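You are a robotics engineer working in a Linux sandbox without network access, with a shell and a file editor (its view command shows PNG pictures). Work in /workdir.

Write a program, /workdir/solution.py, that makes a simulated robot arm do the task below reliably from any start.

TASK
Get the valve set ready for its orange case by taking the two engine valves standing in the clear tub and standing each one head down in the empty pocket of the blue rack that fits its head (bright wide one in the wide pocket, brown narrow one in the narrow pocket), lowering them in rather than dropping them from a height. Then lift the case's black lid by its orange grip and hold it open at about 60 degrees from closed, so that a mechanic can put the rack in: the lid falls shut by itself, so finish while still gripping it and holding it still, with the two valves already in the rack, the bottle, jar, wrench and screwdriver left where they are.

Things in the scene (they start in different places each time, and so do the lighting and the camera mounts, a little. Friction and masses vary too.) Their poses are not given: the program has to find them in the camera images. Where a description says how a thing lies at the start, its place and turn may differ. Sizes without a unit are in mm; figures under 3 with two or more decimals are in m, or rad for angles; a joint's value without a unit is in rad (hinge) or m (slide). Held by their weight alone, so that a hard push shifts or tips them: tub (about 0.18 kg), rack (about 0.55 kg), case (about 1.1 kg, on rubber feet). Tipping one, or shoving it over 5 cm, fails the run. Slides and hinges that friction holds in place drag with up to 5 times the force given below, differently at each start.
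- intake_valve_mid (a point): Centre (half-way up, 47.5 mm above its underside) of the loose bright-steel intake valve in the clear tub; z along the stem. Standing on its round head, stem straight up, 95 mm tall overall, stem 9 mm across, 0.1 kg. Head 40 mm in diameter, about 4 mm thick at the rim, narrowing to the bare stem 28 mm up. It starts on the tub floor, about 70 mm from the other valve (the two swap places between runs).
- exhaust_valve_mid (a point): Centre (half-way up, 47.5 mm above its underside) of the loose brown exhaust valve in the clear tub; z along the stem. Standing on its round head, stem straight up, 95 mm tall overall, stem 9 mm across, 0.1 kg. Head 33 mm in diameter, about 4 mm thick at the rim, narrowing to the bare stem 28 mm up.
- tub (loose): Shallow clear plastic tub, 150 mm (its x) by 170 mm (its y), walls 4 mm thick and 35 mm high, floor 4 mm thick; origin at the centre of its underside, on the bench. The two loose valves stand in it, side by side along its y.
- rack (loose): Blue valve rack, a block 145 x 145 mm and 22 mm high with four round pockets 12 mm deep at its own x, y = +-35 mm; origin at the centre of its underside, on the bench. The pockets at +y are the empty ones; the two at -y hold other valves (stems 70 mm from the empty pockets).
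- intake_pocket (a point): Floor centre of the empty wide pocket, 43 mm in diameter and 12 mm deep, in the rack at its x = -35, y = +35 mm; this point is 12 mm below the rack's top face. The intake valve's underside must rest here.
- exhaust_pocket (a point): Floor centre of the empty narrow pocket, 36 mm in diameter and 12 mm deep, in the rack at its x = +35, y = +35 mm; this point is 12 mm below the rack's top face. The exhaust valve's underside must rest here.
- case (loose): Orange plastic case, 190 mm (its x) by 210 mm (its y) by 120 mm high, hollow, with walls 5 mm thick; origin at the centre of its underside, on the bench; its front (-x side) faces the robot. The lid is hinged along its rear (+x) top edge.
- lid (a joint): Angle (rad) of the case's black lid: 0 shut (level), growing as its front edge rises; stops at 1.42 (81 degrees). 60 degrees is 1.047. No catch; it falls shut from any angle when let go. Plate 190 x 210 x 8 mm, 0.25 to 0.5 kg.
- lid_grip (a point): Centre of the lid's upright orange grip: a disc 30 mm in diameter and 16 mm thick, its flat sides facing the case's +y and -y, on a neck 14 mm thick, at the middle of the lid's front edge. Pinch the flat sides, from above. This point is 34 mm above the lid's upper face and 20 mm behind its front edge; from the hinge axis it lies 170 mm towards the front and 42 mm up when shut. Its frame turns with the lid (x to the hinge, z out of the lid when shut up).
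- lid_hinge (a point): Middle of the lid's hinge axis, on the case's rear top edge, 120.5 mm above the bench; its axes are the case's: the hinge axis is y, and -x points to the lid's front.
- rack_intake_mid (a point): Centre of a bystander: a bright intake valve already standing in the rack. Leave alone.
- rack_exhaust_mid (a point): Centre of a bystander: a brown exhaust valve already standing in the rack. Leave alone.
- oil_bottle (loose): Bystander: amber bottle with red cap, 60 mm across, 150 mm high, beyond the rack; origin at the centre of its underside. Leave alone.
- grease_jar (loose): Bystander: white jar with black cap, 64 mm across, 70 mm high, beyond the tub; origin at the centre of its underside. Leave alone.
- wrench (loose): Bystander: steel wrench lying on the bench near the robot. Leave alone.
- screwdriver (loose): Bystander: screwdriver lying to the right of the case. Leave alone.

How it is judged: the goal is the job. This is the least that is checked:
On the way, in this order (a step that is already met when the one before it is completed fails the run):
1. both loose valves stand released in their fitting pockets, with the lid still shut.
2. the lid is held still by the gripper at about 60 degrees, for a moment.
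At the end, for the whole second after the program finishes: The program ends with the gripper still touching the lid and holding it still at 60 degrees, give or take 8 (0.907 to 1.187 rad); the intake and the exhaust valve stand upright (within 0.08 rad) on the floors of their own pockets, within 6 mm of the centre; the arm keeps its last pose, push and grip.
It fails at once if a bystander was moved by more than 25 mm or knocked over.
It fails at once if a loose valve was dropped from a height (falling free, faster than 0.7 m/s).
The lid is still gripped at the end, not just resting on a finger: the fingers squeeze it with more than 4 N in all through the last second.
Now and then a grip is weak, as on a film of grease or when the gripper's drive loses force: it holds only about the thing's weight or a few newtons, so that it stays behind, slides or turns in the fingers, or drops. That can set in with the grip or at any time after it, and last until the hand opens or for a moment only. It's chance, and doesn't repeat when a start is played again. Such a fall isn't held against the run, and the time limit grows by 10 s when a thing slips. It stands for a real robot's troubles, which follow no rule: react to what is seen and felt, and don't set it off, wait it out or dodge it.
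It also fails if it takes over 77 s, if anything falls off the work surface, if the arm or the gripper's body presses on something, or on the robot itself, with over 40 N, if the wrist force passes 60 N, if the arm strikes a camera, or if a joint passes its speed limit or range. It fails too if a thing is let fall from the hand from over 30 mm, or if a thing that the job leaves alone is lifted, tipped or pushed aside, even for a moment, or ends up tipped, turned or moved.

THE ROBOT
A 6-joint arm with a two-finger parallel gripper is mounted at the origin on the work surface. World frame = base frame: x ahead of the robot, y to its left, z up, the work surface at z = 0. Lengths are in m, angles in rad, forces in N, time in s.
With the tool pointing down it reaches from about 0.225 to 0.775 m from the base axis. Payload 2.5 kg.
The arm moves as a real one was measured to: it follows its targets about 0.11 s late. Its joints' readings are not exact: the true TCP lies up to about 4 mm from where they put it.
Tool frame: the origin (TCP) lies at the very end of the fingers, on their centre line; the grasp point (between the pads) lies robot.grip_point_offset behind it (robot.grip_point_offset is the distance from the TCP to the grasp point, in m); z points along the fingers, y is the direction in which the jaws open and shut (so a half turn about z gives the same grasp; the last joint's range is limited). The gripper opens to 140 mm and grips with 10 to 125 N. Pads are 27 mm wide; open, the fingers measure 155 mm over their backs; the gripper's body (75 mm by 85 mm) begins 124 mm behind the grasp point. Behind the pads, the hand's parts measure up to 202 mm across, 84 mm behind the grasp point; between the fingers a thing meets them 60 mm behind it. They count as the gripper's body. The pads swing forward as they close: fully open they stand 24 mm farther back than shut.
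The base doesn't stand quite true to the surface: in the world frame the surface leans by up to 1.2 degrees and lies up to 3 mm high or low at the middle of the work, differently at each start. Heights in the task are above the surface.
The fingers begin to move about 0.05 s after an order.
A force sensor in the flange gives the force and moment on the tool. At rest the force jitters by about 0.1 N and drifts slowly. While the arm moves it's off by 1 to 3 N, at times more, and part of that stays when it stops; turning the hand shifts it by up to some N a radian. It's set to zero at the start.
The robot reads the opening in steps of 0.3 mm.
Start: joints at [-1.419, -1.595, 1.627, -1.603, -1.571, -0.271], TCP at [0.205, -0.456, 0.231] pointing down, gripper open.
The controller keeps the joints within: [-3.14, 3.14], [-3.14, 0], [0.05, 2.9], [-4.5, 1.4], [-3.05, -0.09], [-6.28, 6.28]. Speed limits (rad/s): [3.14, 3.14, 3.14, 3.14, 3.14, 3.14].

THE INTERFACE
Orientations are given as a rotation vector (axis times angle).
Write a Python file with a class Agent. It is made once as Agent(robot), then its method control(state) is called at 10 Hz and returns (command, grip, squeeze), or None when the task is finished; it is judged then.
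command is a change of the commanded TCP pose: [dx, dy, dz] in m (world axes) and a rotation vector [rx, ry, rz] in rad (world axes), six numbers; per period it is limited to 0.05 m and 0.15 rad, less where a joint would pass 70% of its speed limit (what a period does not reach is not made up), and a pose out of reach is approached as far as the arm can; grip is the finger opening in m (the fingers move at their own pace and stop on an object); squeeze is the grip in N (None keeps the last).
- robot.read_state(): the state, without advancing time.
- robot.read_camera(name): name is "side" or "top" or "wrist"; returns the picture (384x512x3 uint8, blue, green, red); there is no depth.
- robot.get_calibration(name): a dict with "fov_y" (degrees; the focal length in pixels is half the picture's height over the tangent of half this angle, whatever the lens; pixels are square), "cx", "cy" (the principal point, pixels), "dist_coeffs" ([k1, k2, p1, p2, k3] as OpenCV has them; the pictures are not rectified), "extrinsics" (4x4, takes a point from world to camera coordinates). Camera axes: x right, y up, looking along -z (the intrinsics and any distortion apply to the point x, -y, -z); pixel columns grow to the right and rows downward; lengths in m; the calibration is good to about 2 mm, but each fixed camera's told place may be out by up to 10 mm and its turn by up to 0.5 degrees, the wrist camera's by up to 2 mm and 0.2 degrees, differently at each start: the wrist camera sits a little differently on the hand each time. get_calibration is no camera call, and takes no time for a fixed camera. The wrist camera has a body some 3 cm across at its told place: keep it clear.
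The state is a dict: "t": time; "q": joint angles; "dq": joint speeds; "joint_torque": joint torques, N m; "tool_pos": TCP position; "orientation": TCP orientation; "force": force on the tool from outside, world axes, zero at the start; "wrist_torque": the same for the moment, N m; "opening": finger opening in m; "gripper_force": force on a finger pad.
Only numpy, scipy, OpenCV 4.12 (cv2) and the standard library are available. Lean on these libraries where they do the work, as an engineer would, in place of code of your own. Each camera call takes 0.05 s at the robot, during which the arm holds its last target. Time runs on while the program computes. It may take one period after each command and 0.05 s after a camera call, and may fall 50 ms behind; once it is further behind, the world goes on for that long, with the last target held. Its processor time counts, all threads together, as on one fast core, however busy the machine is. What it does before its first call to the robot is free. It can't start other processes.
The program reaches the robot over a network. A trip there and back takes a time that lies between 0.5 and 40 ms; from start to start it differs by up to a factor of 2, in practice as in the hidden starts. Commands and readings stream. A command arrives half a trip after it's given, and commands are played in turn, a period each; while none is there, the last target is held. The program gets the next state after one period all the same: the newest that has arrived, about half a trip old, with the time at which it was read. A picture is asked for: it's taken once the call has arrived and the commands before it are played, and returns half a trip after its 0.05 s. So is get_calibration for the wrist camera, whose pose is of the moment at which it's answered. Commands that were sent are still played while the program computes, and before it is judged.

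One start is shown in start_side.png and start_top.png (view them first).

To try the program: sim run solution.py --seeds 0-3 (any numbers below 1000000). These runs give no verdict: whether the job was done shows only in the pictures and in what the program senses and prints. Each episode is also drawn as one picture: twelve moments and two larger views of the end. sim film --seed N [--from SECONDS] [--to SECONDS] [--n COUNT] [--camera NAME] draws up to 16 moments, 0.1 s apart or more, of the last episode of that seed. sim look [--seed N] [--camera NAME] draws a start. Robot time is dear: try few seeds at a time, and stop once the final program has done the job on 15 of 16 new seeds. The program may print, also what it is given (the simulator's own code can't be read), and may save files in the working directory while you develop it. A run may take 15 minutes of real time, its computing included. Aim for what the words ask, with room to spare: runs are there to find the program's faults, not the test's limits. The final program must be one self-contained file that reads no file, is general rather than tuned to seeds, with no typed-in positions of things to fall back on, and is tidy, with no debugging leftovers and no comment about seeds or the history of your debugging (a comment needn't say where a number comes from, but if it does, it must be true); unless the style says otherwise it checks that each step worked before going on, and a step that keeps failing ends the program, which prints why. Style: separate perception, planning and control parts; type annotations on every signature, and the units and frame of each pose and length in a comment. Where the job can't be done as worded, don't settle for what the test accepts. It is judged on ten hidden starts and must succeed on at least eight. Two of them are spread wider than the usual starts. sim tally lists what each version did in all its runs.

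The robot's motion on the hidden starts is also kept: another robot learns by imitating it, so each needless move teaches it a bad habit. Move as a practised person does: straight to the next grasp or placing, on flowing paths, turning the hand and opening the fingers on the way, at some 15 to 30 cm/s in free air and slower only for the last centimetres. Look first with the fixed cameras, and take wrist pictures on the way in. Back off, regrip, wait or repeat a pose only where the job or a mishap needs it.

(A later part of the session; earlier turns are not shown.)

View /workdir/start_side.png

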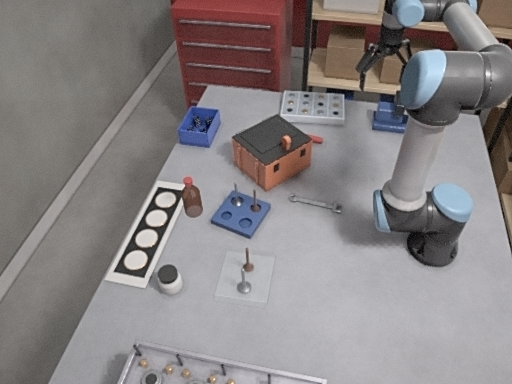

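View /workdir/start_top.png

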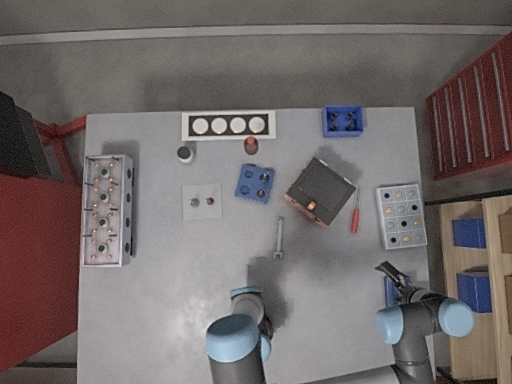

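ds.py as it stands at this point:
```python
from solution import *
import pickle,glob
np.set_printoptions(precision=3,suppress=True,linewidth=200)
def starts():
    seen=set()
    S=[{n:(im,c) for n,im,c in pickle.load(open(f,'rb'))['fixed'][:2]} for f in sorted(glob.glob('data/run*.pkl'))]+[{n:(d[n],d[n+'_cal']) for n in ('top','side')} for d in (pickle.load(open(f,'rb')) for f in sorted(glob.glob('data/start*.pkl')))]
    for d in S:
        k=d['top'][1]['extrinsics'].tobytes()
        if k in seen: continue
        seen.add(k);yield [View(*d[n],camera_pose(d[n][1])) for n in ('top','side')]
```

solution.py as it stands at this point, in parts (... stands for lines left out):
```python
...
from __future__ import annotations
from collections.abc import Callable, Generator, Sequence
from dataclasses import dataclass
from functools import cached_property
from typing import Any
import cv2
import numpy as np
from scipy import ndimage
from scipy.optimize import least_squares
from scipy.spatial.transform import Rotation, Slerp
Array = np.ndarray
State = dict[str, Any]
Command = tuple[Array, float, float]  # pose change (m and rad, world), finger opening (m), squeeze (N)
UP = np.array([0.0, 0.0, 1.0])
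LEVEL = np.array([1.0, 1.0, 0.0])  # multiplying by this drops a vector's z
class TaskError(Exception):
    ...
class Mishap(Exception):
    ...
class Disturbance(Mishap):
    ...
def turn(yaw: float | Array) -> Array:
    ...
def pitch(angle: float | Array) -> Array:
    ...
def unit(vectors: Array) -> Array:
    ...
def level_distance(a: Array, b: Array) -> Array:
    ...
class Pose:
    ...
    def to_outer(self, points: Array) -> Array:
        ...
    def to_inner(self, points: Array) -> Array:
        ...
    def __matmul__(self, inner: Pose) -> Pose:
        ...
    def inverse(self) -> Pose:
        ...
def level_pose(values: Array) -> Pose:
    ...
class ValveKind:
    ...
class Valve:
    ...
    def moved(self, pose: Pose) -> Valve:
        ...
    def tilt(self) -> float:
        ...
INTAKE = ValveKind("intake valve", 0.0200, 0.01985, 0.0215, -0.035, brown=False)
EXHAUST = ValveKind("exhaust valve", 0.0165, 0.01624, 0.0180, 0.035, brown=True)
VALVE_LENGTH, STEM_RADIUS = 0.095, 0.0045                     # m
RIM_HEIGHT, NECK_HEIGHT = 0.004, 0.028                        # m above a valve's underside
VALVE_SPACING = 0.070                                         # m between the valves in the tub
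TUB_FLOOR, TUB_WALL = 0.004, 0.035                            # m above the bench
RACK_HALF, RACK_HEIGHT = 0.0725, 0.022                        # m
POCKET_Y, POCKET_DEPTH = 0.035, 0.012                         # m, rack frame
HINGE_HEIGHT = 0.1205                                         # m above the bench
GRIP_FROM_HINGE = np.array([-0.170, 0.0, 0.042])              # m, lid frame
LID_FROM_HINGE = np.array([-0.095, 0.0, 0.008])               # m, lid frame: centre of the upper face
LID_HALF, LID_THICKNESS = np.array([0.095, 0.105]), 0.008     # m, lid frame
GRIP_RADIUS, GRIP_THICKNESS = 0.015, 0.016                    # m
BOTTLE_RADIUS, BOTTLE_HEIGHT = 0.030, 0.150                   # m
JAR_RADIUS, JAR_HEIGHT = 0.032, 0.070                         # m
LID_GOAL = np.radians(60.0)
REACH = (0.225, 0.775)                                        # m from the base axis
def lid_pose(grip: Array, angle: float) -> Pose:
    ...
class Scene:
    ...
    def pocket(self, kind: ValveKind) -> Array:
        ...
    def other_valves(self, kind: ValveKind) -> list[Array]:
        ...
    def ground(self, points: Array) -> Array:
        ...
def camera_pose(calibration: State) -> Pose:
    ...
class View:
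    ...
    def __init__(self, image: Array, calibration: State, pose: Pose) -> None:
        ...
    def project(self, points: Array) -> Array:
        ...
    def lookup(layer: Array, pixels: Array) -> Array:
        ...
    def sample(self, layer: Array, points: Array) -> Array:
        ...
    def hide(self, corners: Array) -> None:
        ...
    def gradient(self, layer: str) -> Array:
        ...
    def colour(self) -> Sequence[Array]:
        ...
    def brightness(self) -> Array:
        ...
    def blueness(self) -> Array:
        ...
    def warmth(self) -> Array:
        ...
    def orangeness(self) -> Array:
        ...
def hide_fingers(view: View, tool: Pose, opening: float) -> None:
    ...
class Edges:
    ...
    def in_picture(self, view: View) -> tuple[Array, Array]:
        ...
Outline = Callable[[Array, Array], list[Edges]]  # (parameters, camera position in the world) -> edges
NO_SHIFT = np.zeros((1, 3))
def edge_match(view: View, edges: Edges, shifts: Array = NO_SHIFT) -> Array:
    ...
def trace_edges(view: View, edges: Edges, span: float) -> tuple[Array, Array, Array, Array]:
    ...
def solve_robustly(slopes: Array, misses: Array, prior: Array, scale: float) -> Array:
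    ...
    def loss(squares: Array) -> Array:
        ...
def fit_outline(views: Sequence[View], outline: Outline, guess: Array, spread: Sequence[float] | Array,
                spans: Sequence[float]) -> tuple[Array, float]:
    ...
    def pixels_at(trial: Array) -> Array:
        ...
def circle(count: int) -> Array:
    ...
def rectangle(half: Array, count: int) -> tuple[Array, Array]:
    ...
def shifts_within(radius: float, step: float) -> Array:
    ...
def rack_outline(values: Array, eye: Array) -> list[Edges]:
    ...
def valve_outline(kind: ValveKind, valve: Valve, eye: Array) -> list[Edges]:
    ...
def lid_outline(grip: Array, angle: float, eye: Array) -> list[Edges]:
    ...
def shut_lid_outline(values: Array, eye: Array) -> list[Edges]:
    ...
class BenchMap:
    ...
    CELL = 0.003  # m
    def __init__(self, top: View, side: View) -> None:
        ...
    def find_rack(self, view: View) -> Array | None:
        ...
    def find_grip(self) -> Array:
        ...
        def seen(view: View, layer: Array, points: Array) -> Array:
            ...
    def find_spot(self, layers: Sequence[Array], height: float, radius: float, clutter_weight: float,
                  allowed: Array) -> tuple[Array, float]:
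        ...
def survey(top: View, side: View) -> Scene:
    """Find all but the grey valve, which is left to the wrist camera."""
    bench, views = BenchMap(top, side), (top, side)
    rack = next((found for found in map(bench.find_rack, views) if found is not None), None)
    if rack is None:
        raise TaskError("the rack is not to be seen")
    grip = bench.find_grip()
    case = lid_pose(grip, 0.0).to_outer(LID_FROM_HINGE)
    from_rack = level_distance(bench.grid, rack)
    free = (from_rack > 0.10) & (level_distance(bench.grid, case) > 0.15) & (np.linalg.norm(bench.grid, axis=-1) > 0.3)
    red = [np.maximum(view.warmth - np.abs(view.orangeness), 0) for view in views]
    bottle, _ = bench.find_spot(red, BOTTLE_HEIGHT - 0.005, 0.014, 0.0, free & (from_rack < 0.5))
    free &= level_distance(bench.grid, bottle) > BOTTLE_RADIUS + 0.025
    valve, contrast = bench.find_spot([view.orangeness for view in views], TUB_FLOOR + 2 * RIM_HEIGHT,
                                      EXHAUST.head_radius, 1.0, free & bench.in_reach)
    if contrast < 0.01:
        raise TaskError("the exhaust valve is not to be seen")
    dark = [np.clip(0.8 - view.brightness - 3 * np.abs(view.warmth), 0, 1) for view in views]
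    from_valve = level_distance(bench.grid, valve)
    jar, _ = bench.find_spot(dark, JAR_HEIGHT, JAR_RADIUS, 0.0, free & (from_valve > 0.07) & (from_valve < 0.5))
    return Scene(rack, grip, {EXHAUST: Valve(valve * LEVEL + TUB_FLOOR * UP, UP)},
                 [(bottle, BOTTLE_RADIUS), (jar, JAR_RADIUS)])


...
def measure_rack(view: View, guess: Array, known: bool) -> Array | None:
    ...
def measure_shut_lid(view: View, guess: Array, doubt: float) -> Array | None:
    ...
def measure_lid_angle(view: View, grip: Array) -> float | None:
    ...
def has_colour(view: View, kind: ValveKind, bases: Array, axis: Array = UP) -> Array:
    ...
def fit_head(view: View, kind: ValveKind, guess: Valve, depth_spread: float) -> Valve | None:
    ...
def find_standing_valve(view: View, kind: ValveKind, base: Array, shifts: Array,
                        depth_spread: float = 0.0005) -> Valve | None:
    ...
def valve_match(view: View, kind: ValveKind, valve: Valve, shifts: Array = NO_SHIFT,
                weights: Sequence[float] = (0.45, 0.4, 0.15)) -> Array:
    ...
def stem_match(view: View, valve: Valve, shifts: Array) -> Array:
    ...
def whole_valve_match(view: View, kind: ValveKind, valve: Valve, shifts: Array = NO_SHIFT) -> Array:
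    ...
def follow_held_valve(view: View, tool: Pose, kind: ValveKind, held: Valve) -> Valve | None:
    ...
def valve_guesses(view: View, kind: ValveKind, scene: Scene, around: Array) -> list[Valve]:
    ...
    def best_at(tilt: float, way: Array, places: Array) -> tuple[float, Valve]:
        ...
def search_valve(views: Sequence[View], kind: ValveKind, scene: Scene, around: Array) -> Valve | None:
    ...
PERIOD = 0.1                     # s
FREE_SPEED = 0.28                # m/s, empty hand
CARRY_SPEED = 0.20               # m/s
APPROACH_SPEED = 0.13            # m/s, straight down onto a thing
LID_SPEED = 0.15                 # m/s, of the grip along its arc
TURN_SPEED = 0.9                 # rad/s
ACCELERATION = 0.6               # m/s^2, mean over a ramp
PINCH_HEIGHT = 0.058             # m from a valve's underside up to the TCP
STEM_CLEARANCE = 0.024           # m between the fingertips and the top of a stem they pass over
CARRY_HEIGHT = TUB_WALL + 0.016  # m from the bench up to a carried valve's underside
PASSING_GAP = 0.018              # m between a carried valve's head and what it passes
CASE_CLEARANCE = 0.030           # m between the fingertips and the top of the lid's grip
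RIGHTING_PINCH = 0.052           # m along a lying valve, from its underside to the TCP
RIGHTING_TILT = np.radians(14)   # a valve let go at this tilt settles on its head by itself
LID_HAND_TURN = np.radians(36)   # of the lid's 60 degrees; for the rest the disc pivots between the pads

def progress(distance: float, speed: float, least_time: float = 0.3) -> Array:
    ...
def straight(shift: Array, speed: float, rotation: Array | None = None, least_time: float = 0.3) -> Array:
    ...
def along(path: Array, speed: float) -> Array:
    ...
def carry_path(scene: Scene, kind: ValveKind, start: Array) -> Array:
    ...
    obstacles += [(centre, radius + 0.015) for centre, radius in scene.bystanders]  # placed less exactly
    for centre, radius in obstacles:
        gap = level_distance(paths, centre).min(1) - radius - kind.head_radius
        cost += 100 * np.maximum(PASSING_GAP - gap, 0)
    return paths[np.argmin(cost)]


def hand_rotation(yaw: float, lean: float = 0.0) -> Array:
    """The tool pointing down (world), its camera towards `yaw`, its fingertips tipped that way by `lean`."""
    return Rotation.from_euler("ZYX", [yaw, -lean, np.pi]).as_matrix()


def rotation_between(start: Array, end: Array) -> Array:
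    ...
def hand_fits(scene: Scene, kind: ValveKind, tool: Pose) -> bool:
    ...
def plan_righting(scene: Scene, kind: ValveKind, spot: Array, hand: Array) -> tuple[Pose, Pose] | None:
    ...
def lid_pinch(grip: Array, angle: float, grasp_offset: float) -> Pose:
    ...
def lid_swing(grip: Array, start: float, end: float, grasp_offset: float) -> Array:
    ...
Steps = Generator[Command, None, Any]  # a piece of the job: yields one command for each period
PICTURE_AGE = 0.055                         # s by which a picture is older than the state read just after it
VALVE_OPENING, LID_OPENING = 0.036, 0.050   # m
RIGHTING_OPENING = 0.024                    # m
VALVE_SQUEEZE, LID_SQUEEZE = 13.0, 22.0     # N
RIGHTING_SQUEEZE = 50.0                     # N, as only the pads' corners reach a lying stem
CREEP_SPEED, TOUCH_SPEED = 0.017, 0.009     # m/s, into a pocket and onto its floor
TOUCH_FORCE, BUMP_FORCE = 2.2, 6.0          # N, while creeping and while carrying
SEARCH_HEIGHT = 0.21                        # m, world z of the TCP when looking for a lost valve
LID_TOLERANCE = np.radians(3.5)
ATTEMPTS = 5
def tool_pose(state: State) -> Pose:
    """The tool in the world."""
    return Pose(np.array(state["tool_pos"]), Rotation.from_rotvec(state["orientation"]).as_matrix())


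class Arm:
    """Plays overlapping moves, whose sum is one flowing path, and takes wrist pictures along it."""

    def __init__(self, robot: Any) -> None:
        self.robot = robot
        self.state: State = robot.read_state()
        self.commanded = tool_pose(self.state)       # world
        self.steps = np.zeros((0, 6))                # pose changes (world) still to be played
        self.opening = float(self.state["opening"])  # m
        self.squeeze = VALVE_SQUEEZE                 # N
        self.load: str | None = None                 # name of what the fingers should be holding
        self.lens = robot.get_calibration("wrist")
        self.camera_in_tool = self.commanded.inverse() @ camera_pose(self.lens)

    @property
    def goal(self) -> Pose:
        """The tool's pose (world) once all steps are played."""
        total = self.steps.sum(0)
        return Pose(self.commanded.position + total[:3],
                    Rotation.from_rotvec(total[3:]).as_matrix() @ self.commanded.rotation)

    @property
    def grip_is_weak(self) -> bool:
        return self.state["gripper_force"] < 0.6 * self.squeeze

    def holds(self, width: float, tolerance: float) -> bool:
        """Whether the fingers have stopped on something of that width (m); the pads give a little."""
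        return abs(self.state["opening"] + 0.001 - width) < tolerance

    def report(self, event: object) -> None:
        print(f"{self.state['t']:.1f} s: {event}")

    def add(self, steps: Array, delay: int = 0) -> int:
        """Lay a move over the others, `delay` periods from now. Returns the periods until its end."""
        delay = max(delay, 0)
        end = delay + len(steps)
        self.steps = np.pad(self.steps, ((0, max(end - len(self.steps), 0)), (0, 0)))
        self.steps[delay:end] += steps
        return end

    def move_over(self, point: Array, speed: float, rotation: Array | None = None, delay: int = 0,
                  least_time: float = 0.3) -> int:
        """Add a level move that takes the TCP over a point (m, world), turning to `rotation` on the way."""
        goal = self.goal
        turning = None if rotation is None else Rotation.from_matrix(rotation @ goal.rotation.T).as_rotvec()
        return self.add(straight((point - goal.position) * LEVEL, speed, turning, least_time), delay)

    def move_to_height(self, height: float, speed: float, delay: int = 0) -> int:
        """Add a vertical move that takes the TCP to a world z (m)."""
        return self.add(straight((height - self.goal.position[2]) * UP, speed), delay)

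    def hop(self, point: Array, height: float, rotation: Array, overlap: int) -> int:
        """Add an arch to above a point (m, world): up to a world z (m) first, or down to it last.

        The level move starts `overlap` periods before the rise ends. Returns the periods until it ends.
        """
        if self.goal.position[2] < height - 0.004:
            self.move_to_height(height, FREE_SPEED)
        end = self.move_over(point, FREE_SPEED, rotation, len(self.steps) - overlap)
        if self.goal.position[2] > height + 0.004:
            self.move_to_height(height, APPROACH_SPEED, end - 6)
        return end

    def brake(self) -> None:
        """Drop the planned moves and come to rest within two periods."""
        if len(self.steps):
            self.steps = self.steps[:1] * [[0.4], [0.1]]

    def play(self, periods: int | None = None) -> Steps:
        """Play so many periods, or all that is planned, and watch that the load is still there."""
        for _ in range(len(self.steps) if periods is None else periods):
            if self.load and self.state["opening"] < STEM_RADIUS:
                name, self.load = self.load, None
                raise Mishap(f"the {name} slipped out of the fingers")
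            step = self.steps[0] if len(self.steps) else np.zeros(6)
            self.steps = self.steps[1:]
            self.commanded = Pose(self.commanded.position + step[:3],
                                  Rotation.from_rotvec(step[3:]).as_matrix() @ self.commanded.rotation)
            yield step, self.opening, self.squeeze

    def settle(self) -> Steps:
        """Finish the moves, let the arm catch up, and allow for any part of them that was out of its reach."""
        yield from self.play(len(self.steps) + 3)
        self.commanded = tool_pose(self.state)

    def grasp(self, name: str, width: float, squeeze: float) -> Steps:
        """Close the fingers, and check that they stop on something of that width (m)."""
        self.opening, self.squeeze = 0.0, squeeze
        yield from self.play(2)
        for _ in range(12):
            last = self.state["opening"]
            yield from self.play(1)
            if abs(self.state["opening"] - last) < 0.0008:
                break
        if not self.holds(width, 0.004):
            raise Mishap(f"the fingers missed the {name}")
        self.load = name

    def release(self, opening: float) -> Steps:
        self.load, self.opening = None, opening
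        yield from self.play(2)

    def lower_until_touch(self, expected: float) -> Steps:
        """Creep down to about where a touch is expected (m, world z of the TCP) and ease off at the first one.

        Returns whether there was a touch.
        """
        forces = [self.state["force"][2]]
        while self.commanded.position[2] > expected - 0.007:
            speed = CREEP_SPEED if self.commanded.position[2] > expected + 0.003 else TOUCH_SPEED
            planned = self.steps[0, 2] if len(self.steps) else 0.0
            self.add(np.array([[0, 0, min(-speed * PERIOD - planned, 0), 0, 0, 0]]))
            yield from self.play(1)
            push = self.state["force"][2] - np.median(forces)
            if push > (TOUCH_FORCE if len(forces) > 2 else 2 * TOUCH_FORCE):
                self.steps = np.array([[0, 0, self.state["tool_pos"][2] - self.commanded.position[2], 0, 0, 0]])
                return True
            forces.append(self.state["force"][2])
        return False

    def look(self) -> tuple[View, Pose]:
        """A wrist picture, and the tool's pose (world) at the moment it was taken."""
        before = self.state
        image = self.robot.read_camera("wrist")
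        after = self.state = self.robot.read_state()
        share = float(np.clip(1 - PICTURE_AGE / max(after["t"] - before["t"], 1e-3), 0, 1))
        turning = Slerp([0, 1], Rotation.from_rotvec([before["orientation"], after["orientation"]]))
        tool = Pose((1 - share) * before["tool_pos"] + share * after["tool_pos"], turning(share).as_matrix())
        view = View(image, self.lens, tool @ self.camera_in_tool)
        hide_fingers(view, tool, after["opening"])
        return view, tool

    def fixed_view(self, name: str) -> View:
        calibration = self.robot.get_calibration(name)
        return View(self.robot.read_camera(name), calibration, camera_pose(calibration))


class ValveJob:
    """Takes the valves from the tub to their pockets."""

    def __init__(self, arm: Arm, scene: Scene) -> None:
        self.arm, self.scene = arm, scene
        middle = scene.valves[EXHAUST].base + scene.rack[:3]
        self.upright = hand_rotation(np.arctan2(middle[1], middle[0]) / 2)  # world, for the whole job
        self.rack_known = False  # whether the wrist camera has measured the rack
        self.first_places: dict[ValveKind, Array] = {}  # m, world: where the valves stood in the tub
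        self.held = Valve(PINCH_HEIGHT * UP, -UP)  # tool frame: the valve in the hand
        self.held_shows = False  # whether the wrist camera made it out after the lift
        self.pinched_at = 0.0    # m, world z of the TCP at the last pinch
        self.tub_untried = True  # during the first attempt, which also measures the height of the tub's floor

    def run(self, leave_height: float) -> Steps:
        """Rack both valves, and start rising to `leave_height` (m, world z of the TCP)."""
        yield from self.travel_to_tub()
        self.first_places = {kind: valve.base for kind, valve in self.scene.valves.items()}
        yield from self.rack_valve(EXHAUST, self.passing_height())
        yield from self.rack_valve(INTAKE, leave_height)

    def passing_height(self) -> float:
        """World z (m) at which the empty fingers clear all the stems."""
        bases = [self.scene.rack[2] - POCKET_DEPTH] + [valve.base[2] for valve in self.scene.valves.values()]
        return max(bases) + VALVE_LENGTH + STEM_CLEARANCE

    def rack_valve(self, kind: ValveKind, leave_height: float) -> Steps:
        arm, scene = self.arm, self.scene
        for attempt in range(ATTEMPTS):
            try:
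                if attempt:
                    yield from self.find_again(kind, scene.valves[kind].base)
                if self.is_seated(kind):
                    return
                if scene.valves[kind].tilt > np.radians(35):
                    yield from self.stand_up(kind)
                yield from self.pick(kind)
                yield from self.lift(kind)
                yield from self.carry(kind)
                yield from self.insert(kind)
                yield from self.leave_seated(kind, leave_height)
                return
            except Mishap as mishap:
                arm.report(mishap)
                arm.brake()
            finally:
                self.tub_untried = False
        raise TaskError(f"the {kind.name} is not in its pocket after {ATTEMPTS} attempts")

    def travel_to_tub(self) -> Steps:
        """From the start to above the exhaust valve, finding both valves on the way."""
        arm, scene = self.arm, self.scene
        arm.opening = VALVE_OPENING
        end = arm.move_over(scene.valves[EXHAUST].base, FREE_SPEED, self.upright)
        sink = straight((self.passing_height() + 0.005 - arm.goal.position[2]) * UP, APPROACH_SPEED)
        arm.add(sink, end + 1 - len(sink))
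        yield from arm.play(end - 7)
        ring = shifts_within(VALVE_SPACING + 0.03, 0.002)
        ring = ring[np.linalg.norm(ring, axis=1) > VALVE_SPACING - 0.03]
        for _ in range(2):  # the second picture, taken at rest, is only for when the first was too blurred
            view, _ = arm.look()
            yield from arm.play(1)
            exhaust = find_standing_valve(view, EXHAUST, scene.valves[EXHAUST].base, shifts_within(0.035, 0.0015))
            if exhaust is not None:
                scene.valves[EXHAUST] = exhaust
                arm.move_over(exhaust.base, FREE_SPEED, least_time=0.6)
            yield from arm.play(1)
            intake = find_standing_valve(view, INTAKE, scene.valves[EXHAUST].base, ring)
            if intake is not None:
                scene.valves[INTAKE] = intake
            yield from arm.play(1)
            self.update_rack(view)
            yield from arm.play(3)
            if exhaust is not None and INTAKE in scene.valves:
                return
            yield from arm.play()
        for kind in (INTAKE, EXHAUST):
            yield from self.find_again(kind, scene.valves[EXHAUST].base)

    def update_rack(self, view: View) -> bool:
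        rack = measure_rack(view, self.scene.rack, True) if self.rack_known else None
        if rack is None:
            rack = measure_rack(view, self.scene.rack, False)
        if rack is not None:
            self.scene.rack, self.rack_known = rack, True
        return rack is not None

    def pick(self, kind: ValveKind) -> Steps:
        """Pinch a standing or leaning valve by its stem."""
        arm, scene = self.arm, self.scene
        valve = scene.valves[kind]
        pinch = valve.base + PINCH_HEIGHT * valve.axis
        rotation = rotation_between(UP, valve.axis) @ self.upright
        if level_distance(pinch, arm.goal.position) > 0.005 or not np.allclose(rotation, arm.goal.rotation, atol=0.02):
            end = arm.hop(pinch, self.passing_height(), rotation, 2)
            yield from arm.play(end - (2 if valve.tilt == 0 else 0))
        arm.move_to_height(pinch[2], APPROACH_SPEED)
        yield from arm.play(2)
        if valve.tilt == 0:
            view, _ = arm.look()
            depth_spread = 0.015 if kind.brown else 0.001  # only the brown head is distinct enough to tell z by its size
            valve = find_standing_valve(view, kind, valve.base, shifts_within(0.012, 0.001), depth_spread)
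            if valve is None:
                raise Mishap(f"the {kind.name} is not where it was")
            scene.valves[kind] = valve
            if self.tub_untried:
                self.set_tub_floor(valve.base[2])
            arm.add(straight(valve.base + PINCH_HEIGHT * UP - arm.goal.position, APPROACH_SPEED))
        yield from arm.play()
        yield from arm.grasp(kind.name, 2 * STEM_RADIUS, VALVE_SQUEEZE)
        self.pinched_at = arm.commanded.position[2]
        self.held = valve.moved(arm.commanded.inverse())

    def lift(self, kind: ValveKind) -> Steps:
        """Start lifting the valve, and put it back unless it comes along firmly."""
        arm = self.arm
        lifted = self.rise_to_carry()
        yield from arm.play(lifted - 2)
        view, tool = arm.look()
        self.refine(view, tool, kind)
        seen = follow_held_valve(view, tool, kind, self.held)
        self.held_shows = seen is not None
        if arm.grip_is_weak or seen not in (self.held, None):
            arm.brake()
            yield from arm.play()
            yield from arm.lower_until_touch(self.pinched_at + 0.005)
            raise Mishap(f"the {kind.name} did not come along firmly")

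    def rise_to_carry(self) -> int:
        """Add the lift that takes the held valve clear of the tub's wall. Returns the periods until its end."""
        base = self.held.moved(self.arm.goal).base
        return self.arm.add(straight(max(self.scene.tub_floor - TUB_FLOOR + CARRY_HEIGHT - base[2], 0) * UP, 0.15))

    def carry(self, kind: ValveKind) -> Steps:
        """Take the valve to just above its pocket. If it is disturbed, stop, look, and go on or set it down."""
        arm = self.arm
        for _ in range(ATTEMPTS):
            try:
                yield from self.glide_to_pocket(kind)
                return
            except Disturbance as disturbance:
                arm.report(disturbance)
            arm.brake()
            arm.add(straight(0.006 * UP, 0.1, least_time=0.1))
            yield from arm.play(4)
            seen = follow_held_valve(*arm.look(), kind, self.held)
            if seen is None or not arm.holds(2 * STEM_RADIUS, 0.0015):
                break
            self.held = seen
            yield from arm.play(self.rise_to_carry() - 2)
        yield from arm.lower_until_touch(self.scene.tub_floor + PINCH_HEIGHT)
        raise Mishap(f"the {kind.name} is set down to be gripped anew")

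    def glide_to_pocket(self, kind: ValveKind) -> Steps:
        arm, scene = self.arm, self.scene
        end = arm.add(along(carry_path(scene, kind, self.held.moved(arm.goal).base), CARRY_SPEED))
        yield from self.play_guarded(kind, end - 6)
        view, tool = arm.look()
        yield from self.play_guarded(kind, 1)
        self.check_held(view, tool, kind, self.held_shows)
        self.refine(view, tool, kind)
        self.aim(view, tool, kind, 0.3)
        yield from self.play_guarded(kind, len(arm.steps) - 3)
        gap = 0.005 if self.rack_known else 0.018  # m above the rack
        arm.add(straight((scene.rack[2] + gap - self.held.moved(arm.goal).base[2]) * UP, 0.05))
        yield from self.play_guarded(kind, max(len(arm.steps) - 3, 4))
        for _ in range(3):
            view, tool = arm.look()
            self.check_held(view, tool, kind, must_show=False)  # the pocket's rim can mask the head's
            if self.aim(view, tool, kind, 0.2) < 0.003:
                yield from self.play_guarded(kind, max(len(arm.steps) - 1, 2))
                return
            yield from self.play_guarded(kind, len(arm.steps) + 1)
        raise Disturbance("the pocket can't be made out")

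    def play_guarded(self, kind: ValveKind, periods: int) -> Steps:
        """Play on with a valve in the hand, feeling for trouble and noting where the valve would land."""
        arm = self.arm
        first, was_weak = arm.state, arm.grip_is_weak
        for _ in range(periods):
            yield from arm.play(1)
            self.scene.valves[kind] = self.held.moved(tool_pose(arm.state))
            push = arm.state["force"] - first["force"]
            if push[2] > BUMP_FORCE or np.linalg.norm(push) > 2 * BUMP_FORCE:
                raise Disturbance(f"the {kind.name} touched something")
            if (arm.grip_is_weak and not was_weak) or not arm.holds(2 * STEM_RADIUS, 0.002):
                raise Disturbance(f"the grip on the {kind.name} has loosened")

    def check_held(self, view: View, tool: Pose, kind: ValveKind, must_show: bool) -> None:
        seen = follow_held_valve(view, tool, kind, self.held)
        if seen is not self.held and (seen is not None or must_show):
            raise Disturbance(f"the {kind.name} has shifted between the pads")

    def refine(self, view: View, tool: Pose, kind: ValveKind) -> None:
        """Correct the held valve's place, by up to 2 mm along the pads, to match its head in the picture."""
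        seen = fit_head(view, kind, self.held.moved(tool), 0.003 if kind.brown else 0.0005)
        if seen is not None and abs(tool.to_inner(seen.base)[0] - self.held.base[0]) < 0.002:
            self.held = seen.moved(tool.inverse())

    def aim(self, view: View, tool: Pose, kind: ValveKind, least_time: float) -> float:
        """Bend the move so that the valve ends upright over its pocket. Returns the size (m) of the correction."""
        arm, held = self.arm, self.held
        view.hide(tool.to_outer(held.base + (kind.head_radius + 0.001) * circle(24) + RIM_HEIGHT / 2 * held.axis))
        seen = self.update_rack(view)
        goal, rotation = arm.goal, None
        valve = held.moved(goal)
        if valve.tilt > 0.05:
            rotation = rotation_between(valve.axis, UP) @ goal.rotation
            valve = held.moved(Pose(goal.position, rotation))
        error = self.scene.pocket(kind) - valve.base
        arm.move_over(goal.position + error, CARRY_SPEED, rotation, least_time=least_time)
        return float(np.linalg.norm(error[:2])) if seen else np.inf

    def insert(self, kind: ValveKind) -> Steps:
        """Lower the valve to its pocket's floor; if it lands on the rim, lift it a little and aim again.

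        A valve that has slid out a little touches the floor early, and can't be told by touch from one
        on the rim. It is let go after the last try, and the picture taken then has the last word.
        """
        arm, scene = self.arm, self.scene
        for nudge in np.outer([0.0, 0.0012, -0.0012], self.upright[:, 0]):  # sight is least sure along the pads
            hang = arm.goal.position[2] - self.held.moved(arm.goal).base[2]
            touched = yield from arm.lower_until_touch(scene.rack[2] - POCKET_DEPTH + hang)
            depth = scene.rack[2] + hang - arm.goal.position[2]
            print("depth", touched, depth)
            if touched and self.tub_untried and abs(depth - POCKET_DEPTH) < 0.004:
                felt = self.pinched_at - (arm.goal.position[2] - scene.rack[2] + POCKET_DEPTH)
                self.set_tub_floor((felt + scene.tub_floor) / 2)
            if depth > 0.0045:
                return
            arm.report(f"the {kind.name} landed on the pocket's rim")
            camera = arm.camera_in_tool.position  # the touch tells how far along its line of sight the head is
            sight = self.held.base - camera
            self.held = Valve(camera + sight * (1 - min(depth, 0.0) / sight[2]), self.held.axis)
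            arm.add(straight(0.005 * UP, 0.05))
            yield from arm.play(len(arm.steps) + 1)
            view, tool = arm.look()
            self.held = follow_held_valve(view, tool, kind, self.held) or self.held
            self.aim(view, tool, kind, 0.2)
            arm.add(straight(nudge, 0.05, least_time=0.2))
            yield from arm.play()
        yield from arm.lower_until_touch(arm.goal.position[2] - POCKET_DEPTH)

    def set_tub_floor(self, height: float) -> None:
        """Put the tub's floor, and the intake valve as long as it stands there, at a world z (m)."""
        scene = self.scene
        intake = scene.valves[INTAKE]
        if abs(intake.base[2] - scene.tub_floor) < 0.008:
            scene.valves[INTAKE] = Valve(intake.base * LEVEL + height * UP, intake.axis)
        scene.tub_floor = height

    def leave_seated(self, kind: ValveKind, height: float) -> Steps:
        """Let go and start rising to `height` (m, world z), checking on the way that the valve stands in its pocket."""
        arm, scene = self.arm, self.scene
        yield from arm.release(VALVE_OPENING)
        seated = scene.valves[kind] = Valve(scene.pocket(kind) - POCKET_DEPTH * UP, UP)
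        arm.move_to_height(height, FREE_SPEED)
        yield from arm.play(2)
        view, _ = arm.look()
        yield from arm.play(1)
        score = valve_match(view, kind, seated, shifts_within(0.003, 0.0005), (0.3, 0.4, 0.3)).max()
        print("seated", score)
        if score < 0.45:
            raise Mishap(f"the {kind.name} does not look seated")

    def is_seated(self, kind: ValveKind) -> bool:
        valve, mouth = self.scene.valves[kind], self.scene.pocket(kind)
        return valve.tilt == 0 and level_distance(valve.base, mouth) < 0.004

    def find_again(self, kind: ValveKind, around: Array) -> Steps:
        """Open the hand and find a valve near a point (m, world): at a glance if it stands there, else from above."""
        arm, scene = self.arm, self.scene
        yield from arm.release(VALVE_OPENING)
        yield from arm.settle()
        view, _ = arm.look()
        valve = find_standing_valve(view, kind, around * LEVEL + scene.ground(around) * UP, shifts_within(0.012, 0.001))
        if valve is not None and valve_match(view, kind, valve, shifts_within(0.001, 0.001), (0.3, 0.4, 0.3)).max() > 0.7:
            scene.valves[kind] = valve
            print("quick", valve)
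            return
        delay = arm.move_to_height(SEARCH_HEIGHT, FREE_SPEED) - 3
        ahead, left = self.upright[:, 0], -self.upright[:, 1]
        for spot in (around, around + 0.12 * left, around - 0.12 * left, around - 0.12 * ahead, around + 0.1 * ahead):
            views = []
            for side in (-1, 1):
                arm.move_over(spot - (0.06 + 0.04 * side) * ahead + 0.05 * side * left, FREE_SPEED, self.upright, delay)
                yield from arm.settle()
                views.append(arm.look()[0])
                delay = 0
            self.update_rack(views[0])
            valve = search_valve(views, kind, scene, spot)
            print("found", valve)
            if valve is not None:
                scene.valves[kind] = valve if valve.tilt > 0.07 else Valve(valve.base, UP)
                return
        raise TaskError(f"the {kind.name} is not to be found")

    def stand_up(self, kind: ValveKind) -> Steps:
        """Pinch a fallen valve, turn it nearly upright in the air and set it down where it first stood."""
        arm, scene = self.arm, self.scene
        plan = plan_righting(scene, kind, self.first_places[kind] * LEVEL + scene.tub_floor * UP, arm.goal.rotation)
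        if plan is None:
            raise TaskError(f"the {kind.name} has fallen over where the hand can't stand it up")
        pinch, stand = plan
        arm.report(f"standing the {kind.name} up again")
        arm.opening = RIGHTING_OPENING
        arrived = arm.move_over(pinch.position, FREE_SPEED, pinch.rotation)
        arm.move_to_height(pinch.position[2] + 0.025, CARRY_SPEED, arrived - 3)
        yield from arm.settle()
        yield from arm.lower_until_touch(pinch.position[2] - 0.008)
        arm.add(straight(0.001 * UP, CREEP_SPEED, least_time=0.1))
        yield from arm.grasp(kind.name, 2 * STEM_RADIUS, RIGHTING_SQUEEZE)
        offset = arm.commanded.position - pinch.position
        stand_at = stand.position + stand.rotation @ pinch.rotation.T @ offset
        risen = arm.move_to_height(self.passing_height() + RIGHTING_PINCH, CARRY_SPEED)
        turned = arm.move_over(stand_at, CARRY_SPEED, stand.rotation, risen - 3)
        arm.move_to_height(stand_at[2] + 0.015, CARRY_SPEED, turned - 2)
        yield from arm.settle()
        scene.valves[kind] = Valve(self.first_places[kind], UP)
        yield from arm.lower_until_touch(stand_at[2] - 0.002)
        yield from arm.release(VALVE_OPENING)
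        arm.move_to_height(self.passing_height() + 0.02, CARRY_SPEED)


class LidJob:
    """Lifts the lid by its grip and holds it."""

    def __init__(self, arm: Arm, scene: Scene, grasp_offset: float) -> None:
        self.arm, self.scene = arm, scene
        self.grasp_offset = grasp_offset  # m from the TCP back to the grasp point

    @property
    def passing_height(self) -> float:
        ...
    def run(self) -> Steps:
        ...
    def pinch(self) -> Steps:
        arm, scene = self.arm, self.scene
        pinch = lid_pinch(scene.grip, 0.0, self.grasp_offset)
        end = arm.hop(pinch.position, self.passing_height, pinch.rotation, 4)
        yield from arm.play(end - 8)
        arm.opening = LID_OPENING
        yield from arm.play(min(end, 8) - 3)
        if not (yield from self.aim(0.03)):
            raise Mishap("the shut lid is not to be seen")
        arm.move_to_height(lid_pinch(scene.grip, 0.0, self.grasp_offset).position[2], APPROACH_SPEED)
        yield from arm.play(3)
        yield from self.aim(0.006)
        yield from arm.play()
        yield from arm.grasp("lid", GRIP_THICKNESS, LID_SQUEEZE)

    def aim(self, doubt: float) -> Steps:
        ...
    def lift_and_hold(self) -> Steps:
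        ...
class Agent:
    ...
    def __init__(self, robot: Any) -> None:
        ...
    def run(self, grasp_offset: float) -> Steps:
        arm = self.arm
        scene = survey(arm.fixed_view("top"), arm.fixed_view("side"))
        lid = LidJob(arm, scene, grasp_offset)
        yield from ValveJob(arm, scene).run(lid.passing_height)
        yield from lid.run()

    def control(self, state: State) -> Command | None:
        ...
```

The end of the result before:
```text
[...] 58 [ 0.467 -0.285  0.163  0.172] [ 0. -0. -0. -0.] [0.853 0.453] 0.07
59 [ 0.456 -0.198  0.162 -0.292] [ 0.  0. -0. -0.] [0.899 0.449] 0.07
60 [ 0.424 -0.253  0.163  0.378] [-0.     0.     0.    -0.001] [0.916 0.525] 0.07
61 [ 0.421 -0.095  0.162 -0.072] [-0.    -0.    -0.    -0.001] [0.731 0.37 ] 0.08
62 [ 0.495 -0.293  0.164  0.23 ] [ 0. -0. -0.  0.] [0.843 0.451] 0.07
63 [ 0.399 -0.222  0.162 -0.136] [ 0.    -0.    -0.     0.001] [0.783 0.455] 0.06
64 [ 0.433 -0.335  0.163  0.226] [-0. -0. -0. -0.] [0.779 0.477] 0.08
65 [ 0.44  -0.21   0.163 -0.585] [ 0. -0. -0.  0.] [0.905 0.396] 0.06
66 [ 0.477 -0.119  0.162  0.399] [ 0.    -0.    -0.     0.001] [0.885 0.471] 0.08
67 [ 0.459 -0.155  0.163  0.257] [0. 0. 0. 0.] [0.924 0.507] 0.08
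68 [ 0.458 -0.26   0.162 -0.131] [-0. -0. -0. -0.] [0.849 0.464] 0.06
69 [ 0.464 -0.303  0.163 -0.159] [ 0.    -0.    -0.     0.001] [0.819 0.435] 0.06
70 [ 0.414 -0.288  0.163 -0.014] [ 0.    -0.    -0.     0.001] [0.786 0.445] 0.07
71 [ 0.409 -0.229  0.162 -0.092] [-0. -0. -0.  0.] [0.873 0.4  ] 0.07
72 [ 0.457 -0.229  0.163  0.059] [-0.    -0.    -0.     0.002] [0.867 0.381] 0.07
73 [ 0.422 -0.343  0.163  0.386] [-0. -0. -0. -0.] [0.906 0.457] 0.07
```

```bash
cd /workdir && cat > t18.py <<'E'
from ds import *
def seg(p,a,b):
    d=(b-a)[:2];u=np.clip((p-a)[:2]@d/(d@d),0,1);return np.linalg.norm((p-a)[:2]-u*d)
R=[]
for i,V in enumerate(starts()):
    sc=survey(*V);b=sc.bystanders[0][0];j=sc.bystanders[1][0];e=sc.valves[EXHAUST].base;s=np.array([.205,-.456,0])
    r=[seg(b,s,e),level_distance(b,e),level_distance(b,sc.pocket(EXHAUST)),level_distance(b,sc.pocket(INTAKE)),seg(b,e,sc.pocket(EXHAUST)),seg(b,sc.pocket(INTAKE),sc.grip[:3]),level_distance(b,sc.grip[:3]),seg(j,e,sc.pocket(EXHAUST)),seg(sc.grip[:3],s,e)]
    R.append(r)
    if min(r[:7])<.16: print(i,np.array(r),'b',b[:2],'e',e[:2],'rack',sc.rack)
R=np.array(R);print(np.sort(R,0)[:6])
E
python3 t18.py
```

```text
0 [0.307 0.336 0.142 0.211 0.142 0.211 0.45  0.209 0.109] b [0.766 0.053] e [0.541 0.302] rack [0.597 0.004 0.023 0.208]
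3 [0.169 0.2   0.13  0.198 0.12  0.198 0.405 0.154 0.114] b [0.745 0.089] e [0.658 0.269] rack [ 0.58   0.03   0.022 -0.075]
4 [0.411 0.52  0.222 0.253 0.222 0.136 0.276 0.137 0.269] b [ 0.709 -0.079] e [0.376 0.32 ] rack [ 0.653  0.118  0.022 -0.269]
9 [0.378 0.44  0.159 0.21  0.159 0.188 0.437 0.143 0.207] b [0.757 0.008] e [0.469 0.341] rack [ 0.633  0.112  0.022 -0.117]
14 [0.298 0.331 0.139 0.17  0.096 0.17  0.482 0.17  0.223] b [0.706 0.158] e [0.463 0.383] rack [ 0.64  -0.013  0.023  0.016]
16 [0.213 0.217 0.121 0.159 0.094 0.159 0.509 0.135 0.168] b [0.748 0.155] e [0.574 0.284] rack [ 0.664  0.011  0.022 -0.066]
17 [0.313 0.313 0.104 0.173 0.104 0.173 0.409 0.211 0.192] b [0.733 0.104] e [0.424 0.155] rack [0.602 0.06  0.023 0.191]
20 [0.358 0.363 0.133 0.194 0.133 0.168 0.344 0.091 0.211] b [0.712 0.113] e [0.379 0.257] rack [ 0.588  0.194  0.023 -0.272]
25 [0.313 0.314 0.099 0.123 0.084 0.123 0.458 0.26  0.159] b [0.67  0.137] e [0.37 0.23] rack [0.634 0.003 0.022 0.017]
28 [0.2   0.227 0.11  0.18  0.11  0.18  0.47  0.128 0.146] b [0.745 0.023] e [0.634 0.221] rack [ 0.598 -0.016  0.022 -0.062]
31 [0.242 0.244 0.141 0.21  0.141 0.21  0.414 0.197 0.168] b [0.727 0.068] e [0.52  0.197] rack [ 0.579 -0.042  0.022  0.296]
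32 [0.244 0.392 0.232 0.241 0.232 0.11  0.276 0.108 0.167] b [ 0.652 -0.028] e [0.547 0.35 ] rack [ 0.637  0.17   0.022 -0.076]
33 [0.237 0.254 0.101 0.17  0.101 0.17  0.384 0.199 0.165] b [ 0.742 -0.01 ] e [0.583 0.188] rack [ 0.611 -0.041  0.022  0.122]
44 [0.226 0.227 0.123 0.099 0.046 0.099 0.392 0.222 0.154] b [0.604 0.152] e [0.391 0.23 ] rack [ 0.642  0.017  0.023 -0.005]
45 [0.232 0.252 0.111 0.181 0.111 0.181 0.346 0.176 0.122] b [0.73  0.023] e [0.574 0.221] rack [ 0.58   0.027  0.022 -0.252]
46 [0.182 0.204 0.112 0.167 0.095 0.167 0.475 0.138 0.148] b [0.727 0.086] e [0.616 0.257] rack [ 0.596 -0.008  0.023 -0.206]
47 [0.31  0.374 0.151 0.205 0.151 0.186 0.312 0.154 0.133] b [0.742 0.044] e [0.532 0.353] rack [ 0.624  0.147  0.023 -0.215]
48 [0.218 0.218 0.121 0.17  0.118 0.17  0.427 0.248 0.234] b [0.733 0.17 ] e [0.523 0.23 ] rack [ 0.626  0.038  0.022 -0.032]
51 [0.378 0.418 0.139 0.207 0.139 0.2   0.326 0.235 0.178] b [0.709 0.041] e [0.382 0.302] rack [ 0.549  0.093  0.023 -0.297]
54 [0.258 0.341 0.151 0.215 0.151 0.213 0.396 0.164 0.197] b [0.715 0.02 ] e [0.577 0.332] rack [0.543 0.029 0.022 0.146]
56 [0.313 0.468 0.189 0.197 0.189 0.137 0.384 0.116 0.131] b [ 0.676 -0.058] e [0.496 0.374] rack [0.652 0.095 0.023 0.001]
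58 [0.38  0.396 0.113 0.151 0.11  0.151 0.459 0.236 0.216] b [0.724 0.095] e [0.379 0.29 ] rack [ 0.621 -0.026  0.022 -0.231]
59 [0.285 0.304 0.136 0.191 0.136 0.191 0.391 0.136 0.136] b [0.73 0.08] e [0.505 0.284] rack [0.588 0.104 0.022 0.29 ]
60 [0.316 0.405 0.113 0.179 0.113 0.178 0.406 0.169 0.134] b [0.721 0.023] e [0.514 0.371] rack [ 0.59   0.066  0.022 -0.213]
62 [0.304 0.31  0.135 0.195 0.135 0.195 0.428 0.185 0.203] b [0.751 0.05 ] e [0.496 0.227] rack [ 0.588 -0.034  0.023 -0.21 ]
63 [0.169 0.197 0.13  0.101 0.014 0.101 0.42  0.192 0.093] b [0.622 0.134] e [0.502 0.29 ] rack [ 0.64  -0.008  0.022 -0.207]
65 [0.265 0.266 0.153 0.217 0.153 0.217 0.386 0.232 0.107] b [0.733 0.041] e [0.502 0.173] rack [ 0.541 -0.016  0.022 -0.275]
73 [0.269 0.271 0.114 0.184 0.114 0.184 0.53  0.215 0.149] b [0.748 0.074] e [0.52  0.221] rack [0.608 0.009 0.022 0.16 ]
[[0.169 0.197 0.099 0.099 0.014 0.099 0.244 0.091 0.05 ]
 [0.169 0.2   0.101 0.101 0.046 0.101 0.26  0.108 0.071]
 [0.182 0.204 0.104 0.123 0.084 0.11  0.272 0.114 0.092]
 [0.184 0.217 0.11  0.151 0.094 0.123 0.276 0.115 0.093]
 [0.2   0.218 0.111 0.159 0.095 0.136 0.276 0.116 0.107]
 [0.213 0.227 0.112 0.167 0.096 0.137 0.279 0.123 0.109]]
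```

```bash
cd /workdir && python3 - <<'E'
s=open('solution.py').read()
def rep(a,b,n=1):
    global s
    assert s.count(a)==n,(a,s.count(a)); s=s.replace(a,b)
rep("if contrast < 0.01:","if contrast < 0.005:")
rep('''def hand_rotation(yaw''','''def passing_height(scene: Scene, start: Array, end: Array) -> float:
    """World z (m) at which the empty fingers clear all that stands between two points (m, world)."""
    line = np.linspace(start, end, 100)
    bases = [scene.rack[2] - POCKET_DEPTH] + [valve.base[2] for valve in scene.valves.values()]
    tops = [top[2] for top, radius in scene.bystanders if level_distance(line, top).min() < radius + FINGER_BERTH]
    return max([max(bases) + VALVE_LENGTH, *tops]) + TOP_CLEARANCE


def hand_rotation(yaw''')
rep("STEM_CLEARANCE = 0.024           # m between the fingertips and the top of a stem they pass over\n",
"TOP_CLEARANCE = 0.024            # m between the fingertips and the top of a thing they pass over\nFINGER_BERTH = 0.045             # m between the TCP and the side of a thing the empty fingers pass by\n")
rep('''    def passing_height(self) -> float:
        """World z (m) at which the empty fingers clear all the stems."""
        bases = [self.scene.rack[2] - POCKET_DEPTH] + [valve.base[2] for valve in self.scene.valves.values()]
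        return max(bases) + VALVE_LENGTH + STEM_CLEARANCE

''','')
rep('''        yield from self.travel_to_tub()
        self.first_places = {kind: valve.base for kind, valve in self.scene.valves.items()}
        yield from self.rack_valve(EXHAUST, self.passing_height())
''','''        scene = self.scene
        yield from self.travel_to_tub()
        self.first_places = {kind: valve.base for kind, valve in scene.valves.items()}
        yield from self.rack_valve(EXHAUST, passing_height(scene, scene.pocket(EXHAUST), self.first_places[INTAKE]))
''')
rep('''        end = arm.move_over(scene.valves[EXHAUST].base, FREE_SPEED, self.upright)
        sink = straight((self.passing_height() + 0.005 - arm.goal.position[2]) * UP, APPROACH_SPEED)
''','''        height = passing_height(scene, arm.goal.position, scene.valves[EXHAUST].base) + 0.005
        end = arm.move_over(scene.valves[EXHAUST].base, FREE_SPEED, self.upright)
        sink = straight((height - arm.goal.position[2]) * UP, APPROACH_SPEED)
''')
rep("arm.hop(pinch, self.passing_height(), rotation, 2)","arm.hop(pinch, passing_height(scene, arm.goal.position, pinch), rotation, 2)")
rep('''        risen = arm.move_to_height(self.passing_height() + RIGHTING_PINCH, CARRY_SPEED)
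''','''        height = passing_height(scene, pinch.position, stand_at)
        risen = arm.move_to_height(height + RIGHTING_PINCH, CARRY_SPEED)
''')
rep("arm.move_to_height(self.passing_height() + 0.02, CARRY_SPEED)","arm.move_to_height(height + 0.02, CARRY_SPEED)")
rep('''    def passing_height(self) -> float:
        """World z (m) at which the fingertips clear the shut''','''    def approach_height(self) -> float:
        """World z (m) at which the fingertips clear the shut''')
rep("self.passing_height, pinch","self.approach_height, pinch")
rep("lid.passing_height","lid.approach_height")
open('solution.py','w').write(s)
E
sim look --help 2>&1 | head; sim look --seed 218 --camera top; cat rec.py
```

```text
usage: sim look [-h] [--seed SEED] [--camera CAMERA]

options:
  -h, --help       show this help message and exit
  --seed SEED
  --camera CAMERA
picture: /workdir/pics/look_3.png

import pickle as _pk, time as _tm
np.set_printoptions(precision=4,suppress=True,linewidth=160)
_R={'log':[],'pics':[],'fixed':[]}
_look=Arm.look; _fixed=Arm.fixed_view; _ctl=Agent.control
def _l(self):
    v,t=_look(self); _R['pics'].append((self.state['t'],v.image,v.pose.position,v.pose.rotation,t.position,t.rotation,self.state['opening'])); _R['lens']=self.lens; return v,t
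def _f(self,n):
    v=_fixed(self,n); _R['fixed'].append((n,v.image,self.robot.get_calibration(n))); return v
def _c(self,st):
    try: r=_ctl(self,st)
    except Exception:
        import traceback; print(traceback.format_exc()); r=None
    _R['log'].append((st,None if r is None else (np.array(r[0]),r[1],r[2])))
    if r is None or st['t']>75:
        n=f'data/run{_tm.time():.3f}.pkl'; _pk.dump(_R,open(n,'wb')); print(n); return None
    return r
Arm.look=_l; Arm.fixed_view=_f; Agent.control=_c
```

```bash
cd /workdir && cat > t19.py <<'E'
from ds import *
import subprocess,re
S=list(starts())
for seed in list(range(200,230))+[115]:
    p=re.search(r'/\S+png',subprocess.run(f'sim look --seed {seed} --camera top',shell=True,capture_output=True,text=True).stdout).group()
    im=cv2.imread(p)
    if im.shape[:2]!=(384,512): im=cv2.resize(im,(512,384))
    d=[np.abs(cv2.blur(im,(5,5)).astype(float)-cv2.blur(v[0].image,(5,5))).mean() for v in S];print(seed,np.argmin(d),round(min(d),1),end='; ')
E
python3 t19.py
```

```text
200 47 0.5; 201 45 0.6; 202 46 0.6; 203 44 0.5; 204 50 0.6; 205 48 0.5; 206 49 0.5; 207 51 0.5; 208 52 0.5; 209 53 0.5; 210 54 0.5; 211 55 0.5; 212 56 0.5; 213 57 0.5; 214 58 0.6; 215 59 0.6; 216 60 0.6; 217 61 0.6; 218 62 0.6; 219 63 0.5; 220 64 0.5; 221 65 0.5; 222 66 0.5; 223 67 0.6; 224 68 0.5; 225 69 0.5; 226 70 0.5; 227 71 0.5; 228 72 0.6; 229 73 0.5; 115 43 0.6;
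```

```bash
cd /workdir && cat solution.py rec.py > dev.py; sim run dev.py --seeds 219,203,110,23,228 2>&1 | tail -90
```

```text
seed 219: ran (24.43 s, 0.38 s of it while the program computed)
  peaks (forces smoothed over 0.04 s; joint_speed as a share of its limit): {'wrist_N': 12.85, 'joint_speed': 0.37}
  printed:
    depth True 0.012709204772851382
    seated 0.8813988127688674
    depth True 0.011237275624921744
    seated 0.8322637090229651
    grip [ 0.3989 -0.222   0.1623 -0.1385] [ 0.4007 -0.2293  0.1572 -0.1367]
    grip [ 0.4007 -0.2293  0.1572 -0.1367] [ 0.3998 -0.2294  0.1583 -0.1393]
    angle 59.70704515862992
    data/run1799217927.877.pkl
seed 203: ran (38.94 s, 12.89 s of it while the program computed)
  peaks (forces smoothed over 0.04 s; joint_speed as a share of its limit): {'wrist_N': 19.28, 'joint_speed': 0.28}
  printed:
    7.0 s: the exhaust valve has shifted between the pads
    9.6 s: the exhaust valve is set down to be gripped anew
    found None
    found None
    found None
    found None
    found None
    Stopped: the exhaust valve is not to be found
    data/run1799217955.622.pkl
seed 110: ran (25.85 s, 0.24 s of it while the program computed)
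  peaks (forces smoothed over 0.04 s; joint_speed as a share of its limit): {'wrist_N': 17.61, 'joint_speed': 0.36}
  printed:
    depth True 0.012519258763193555
    seated 0.7750137707891549
    12.5 s: the intake valve slipped out of the fingers
    quick Valve(base=array([0.5199, 0.3999, 0.0028]), axis=array([0., 0., 1.]))
    depth True 0.013385006162361324
    seated 0.9489324534507269
    grip [ 0.507  -0.2445  0.1633  0.1876] [ 0.5223 -0.246   0.1607  0.1854]
    grip [ 0.5223 -0.246   0.1607  0.1854] [ 0.5226 -0.2456  0.1598  0.1852]
    angle 58.20561375559823
    data/run1799217946.317.pkl
seed 23: ran (23.83 s, 0.37 s of it while the program computed)
  peaks (forces smoothed over 0.04 s; joint_speed as a share of its limit): {'wrist_N': 15.24, 'joint_speed': 0.33}
  printed:
    depth True 0.013762490627247603
    seated 0.7231577559802359
    depth True 0.013170422718204997
    seated 0.8730903196017215
    grip [ 0.3894 -0.3106  0.163   0.0346] [ 0.3894 -0.3038  0.1668  0.0444]
    grip [ 0.3894 -0.3038  0.1668  0.0444] [ 0.3892 -0.3051  0.1669  0.042 ]
    angle 59.01382435180207
    data/run1799217926.439.pkl
seed 228: ran (22.23 s, 0.25 s of it while the program computed)
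  peaks (forces smoothed over 0.04 s; joint_speed as a share of its limit): {'wrist_N': 13.82, 'joint_speed': 0.36}
  printed:
    depth True 0.012212975667782261
    seated 0.8526050995877947
    depth True 0.012850788353052228
    seated 0.8904020690114498
    grip [ 0.4574 -0.2293  0.1635  0.0575] [ 0.4593 -0.2252  0.1602  0.072 ]
    grip [ 0.4593 -0.2252  0.1602  0.072 ] [ 0.4593 -0.2273  0.1618  0.0734]
    angle 59.262959749928875
    data/run1799217958.691.pkl
seed 23 drawn, picture: /workdir/pics/film_105_23.png
seed 110 drawn, picture: /workdir/pics/film_105_110.png
seed 203 drawn, picture: /workdir/pics/film_105_203.png
seed 219 drawn, picture: /workdir/pics/film_105_219.png
seed 228 drawn, picture: /workdir/pics/film_105_228.png
5 run
```

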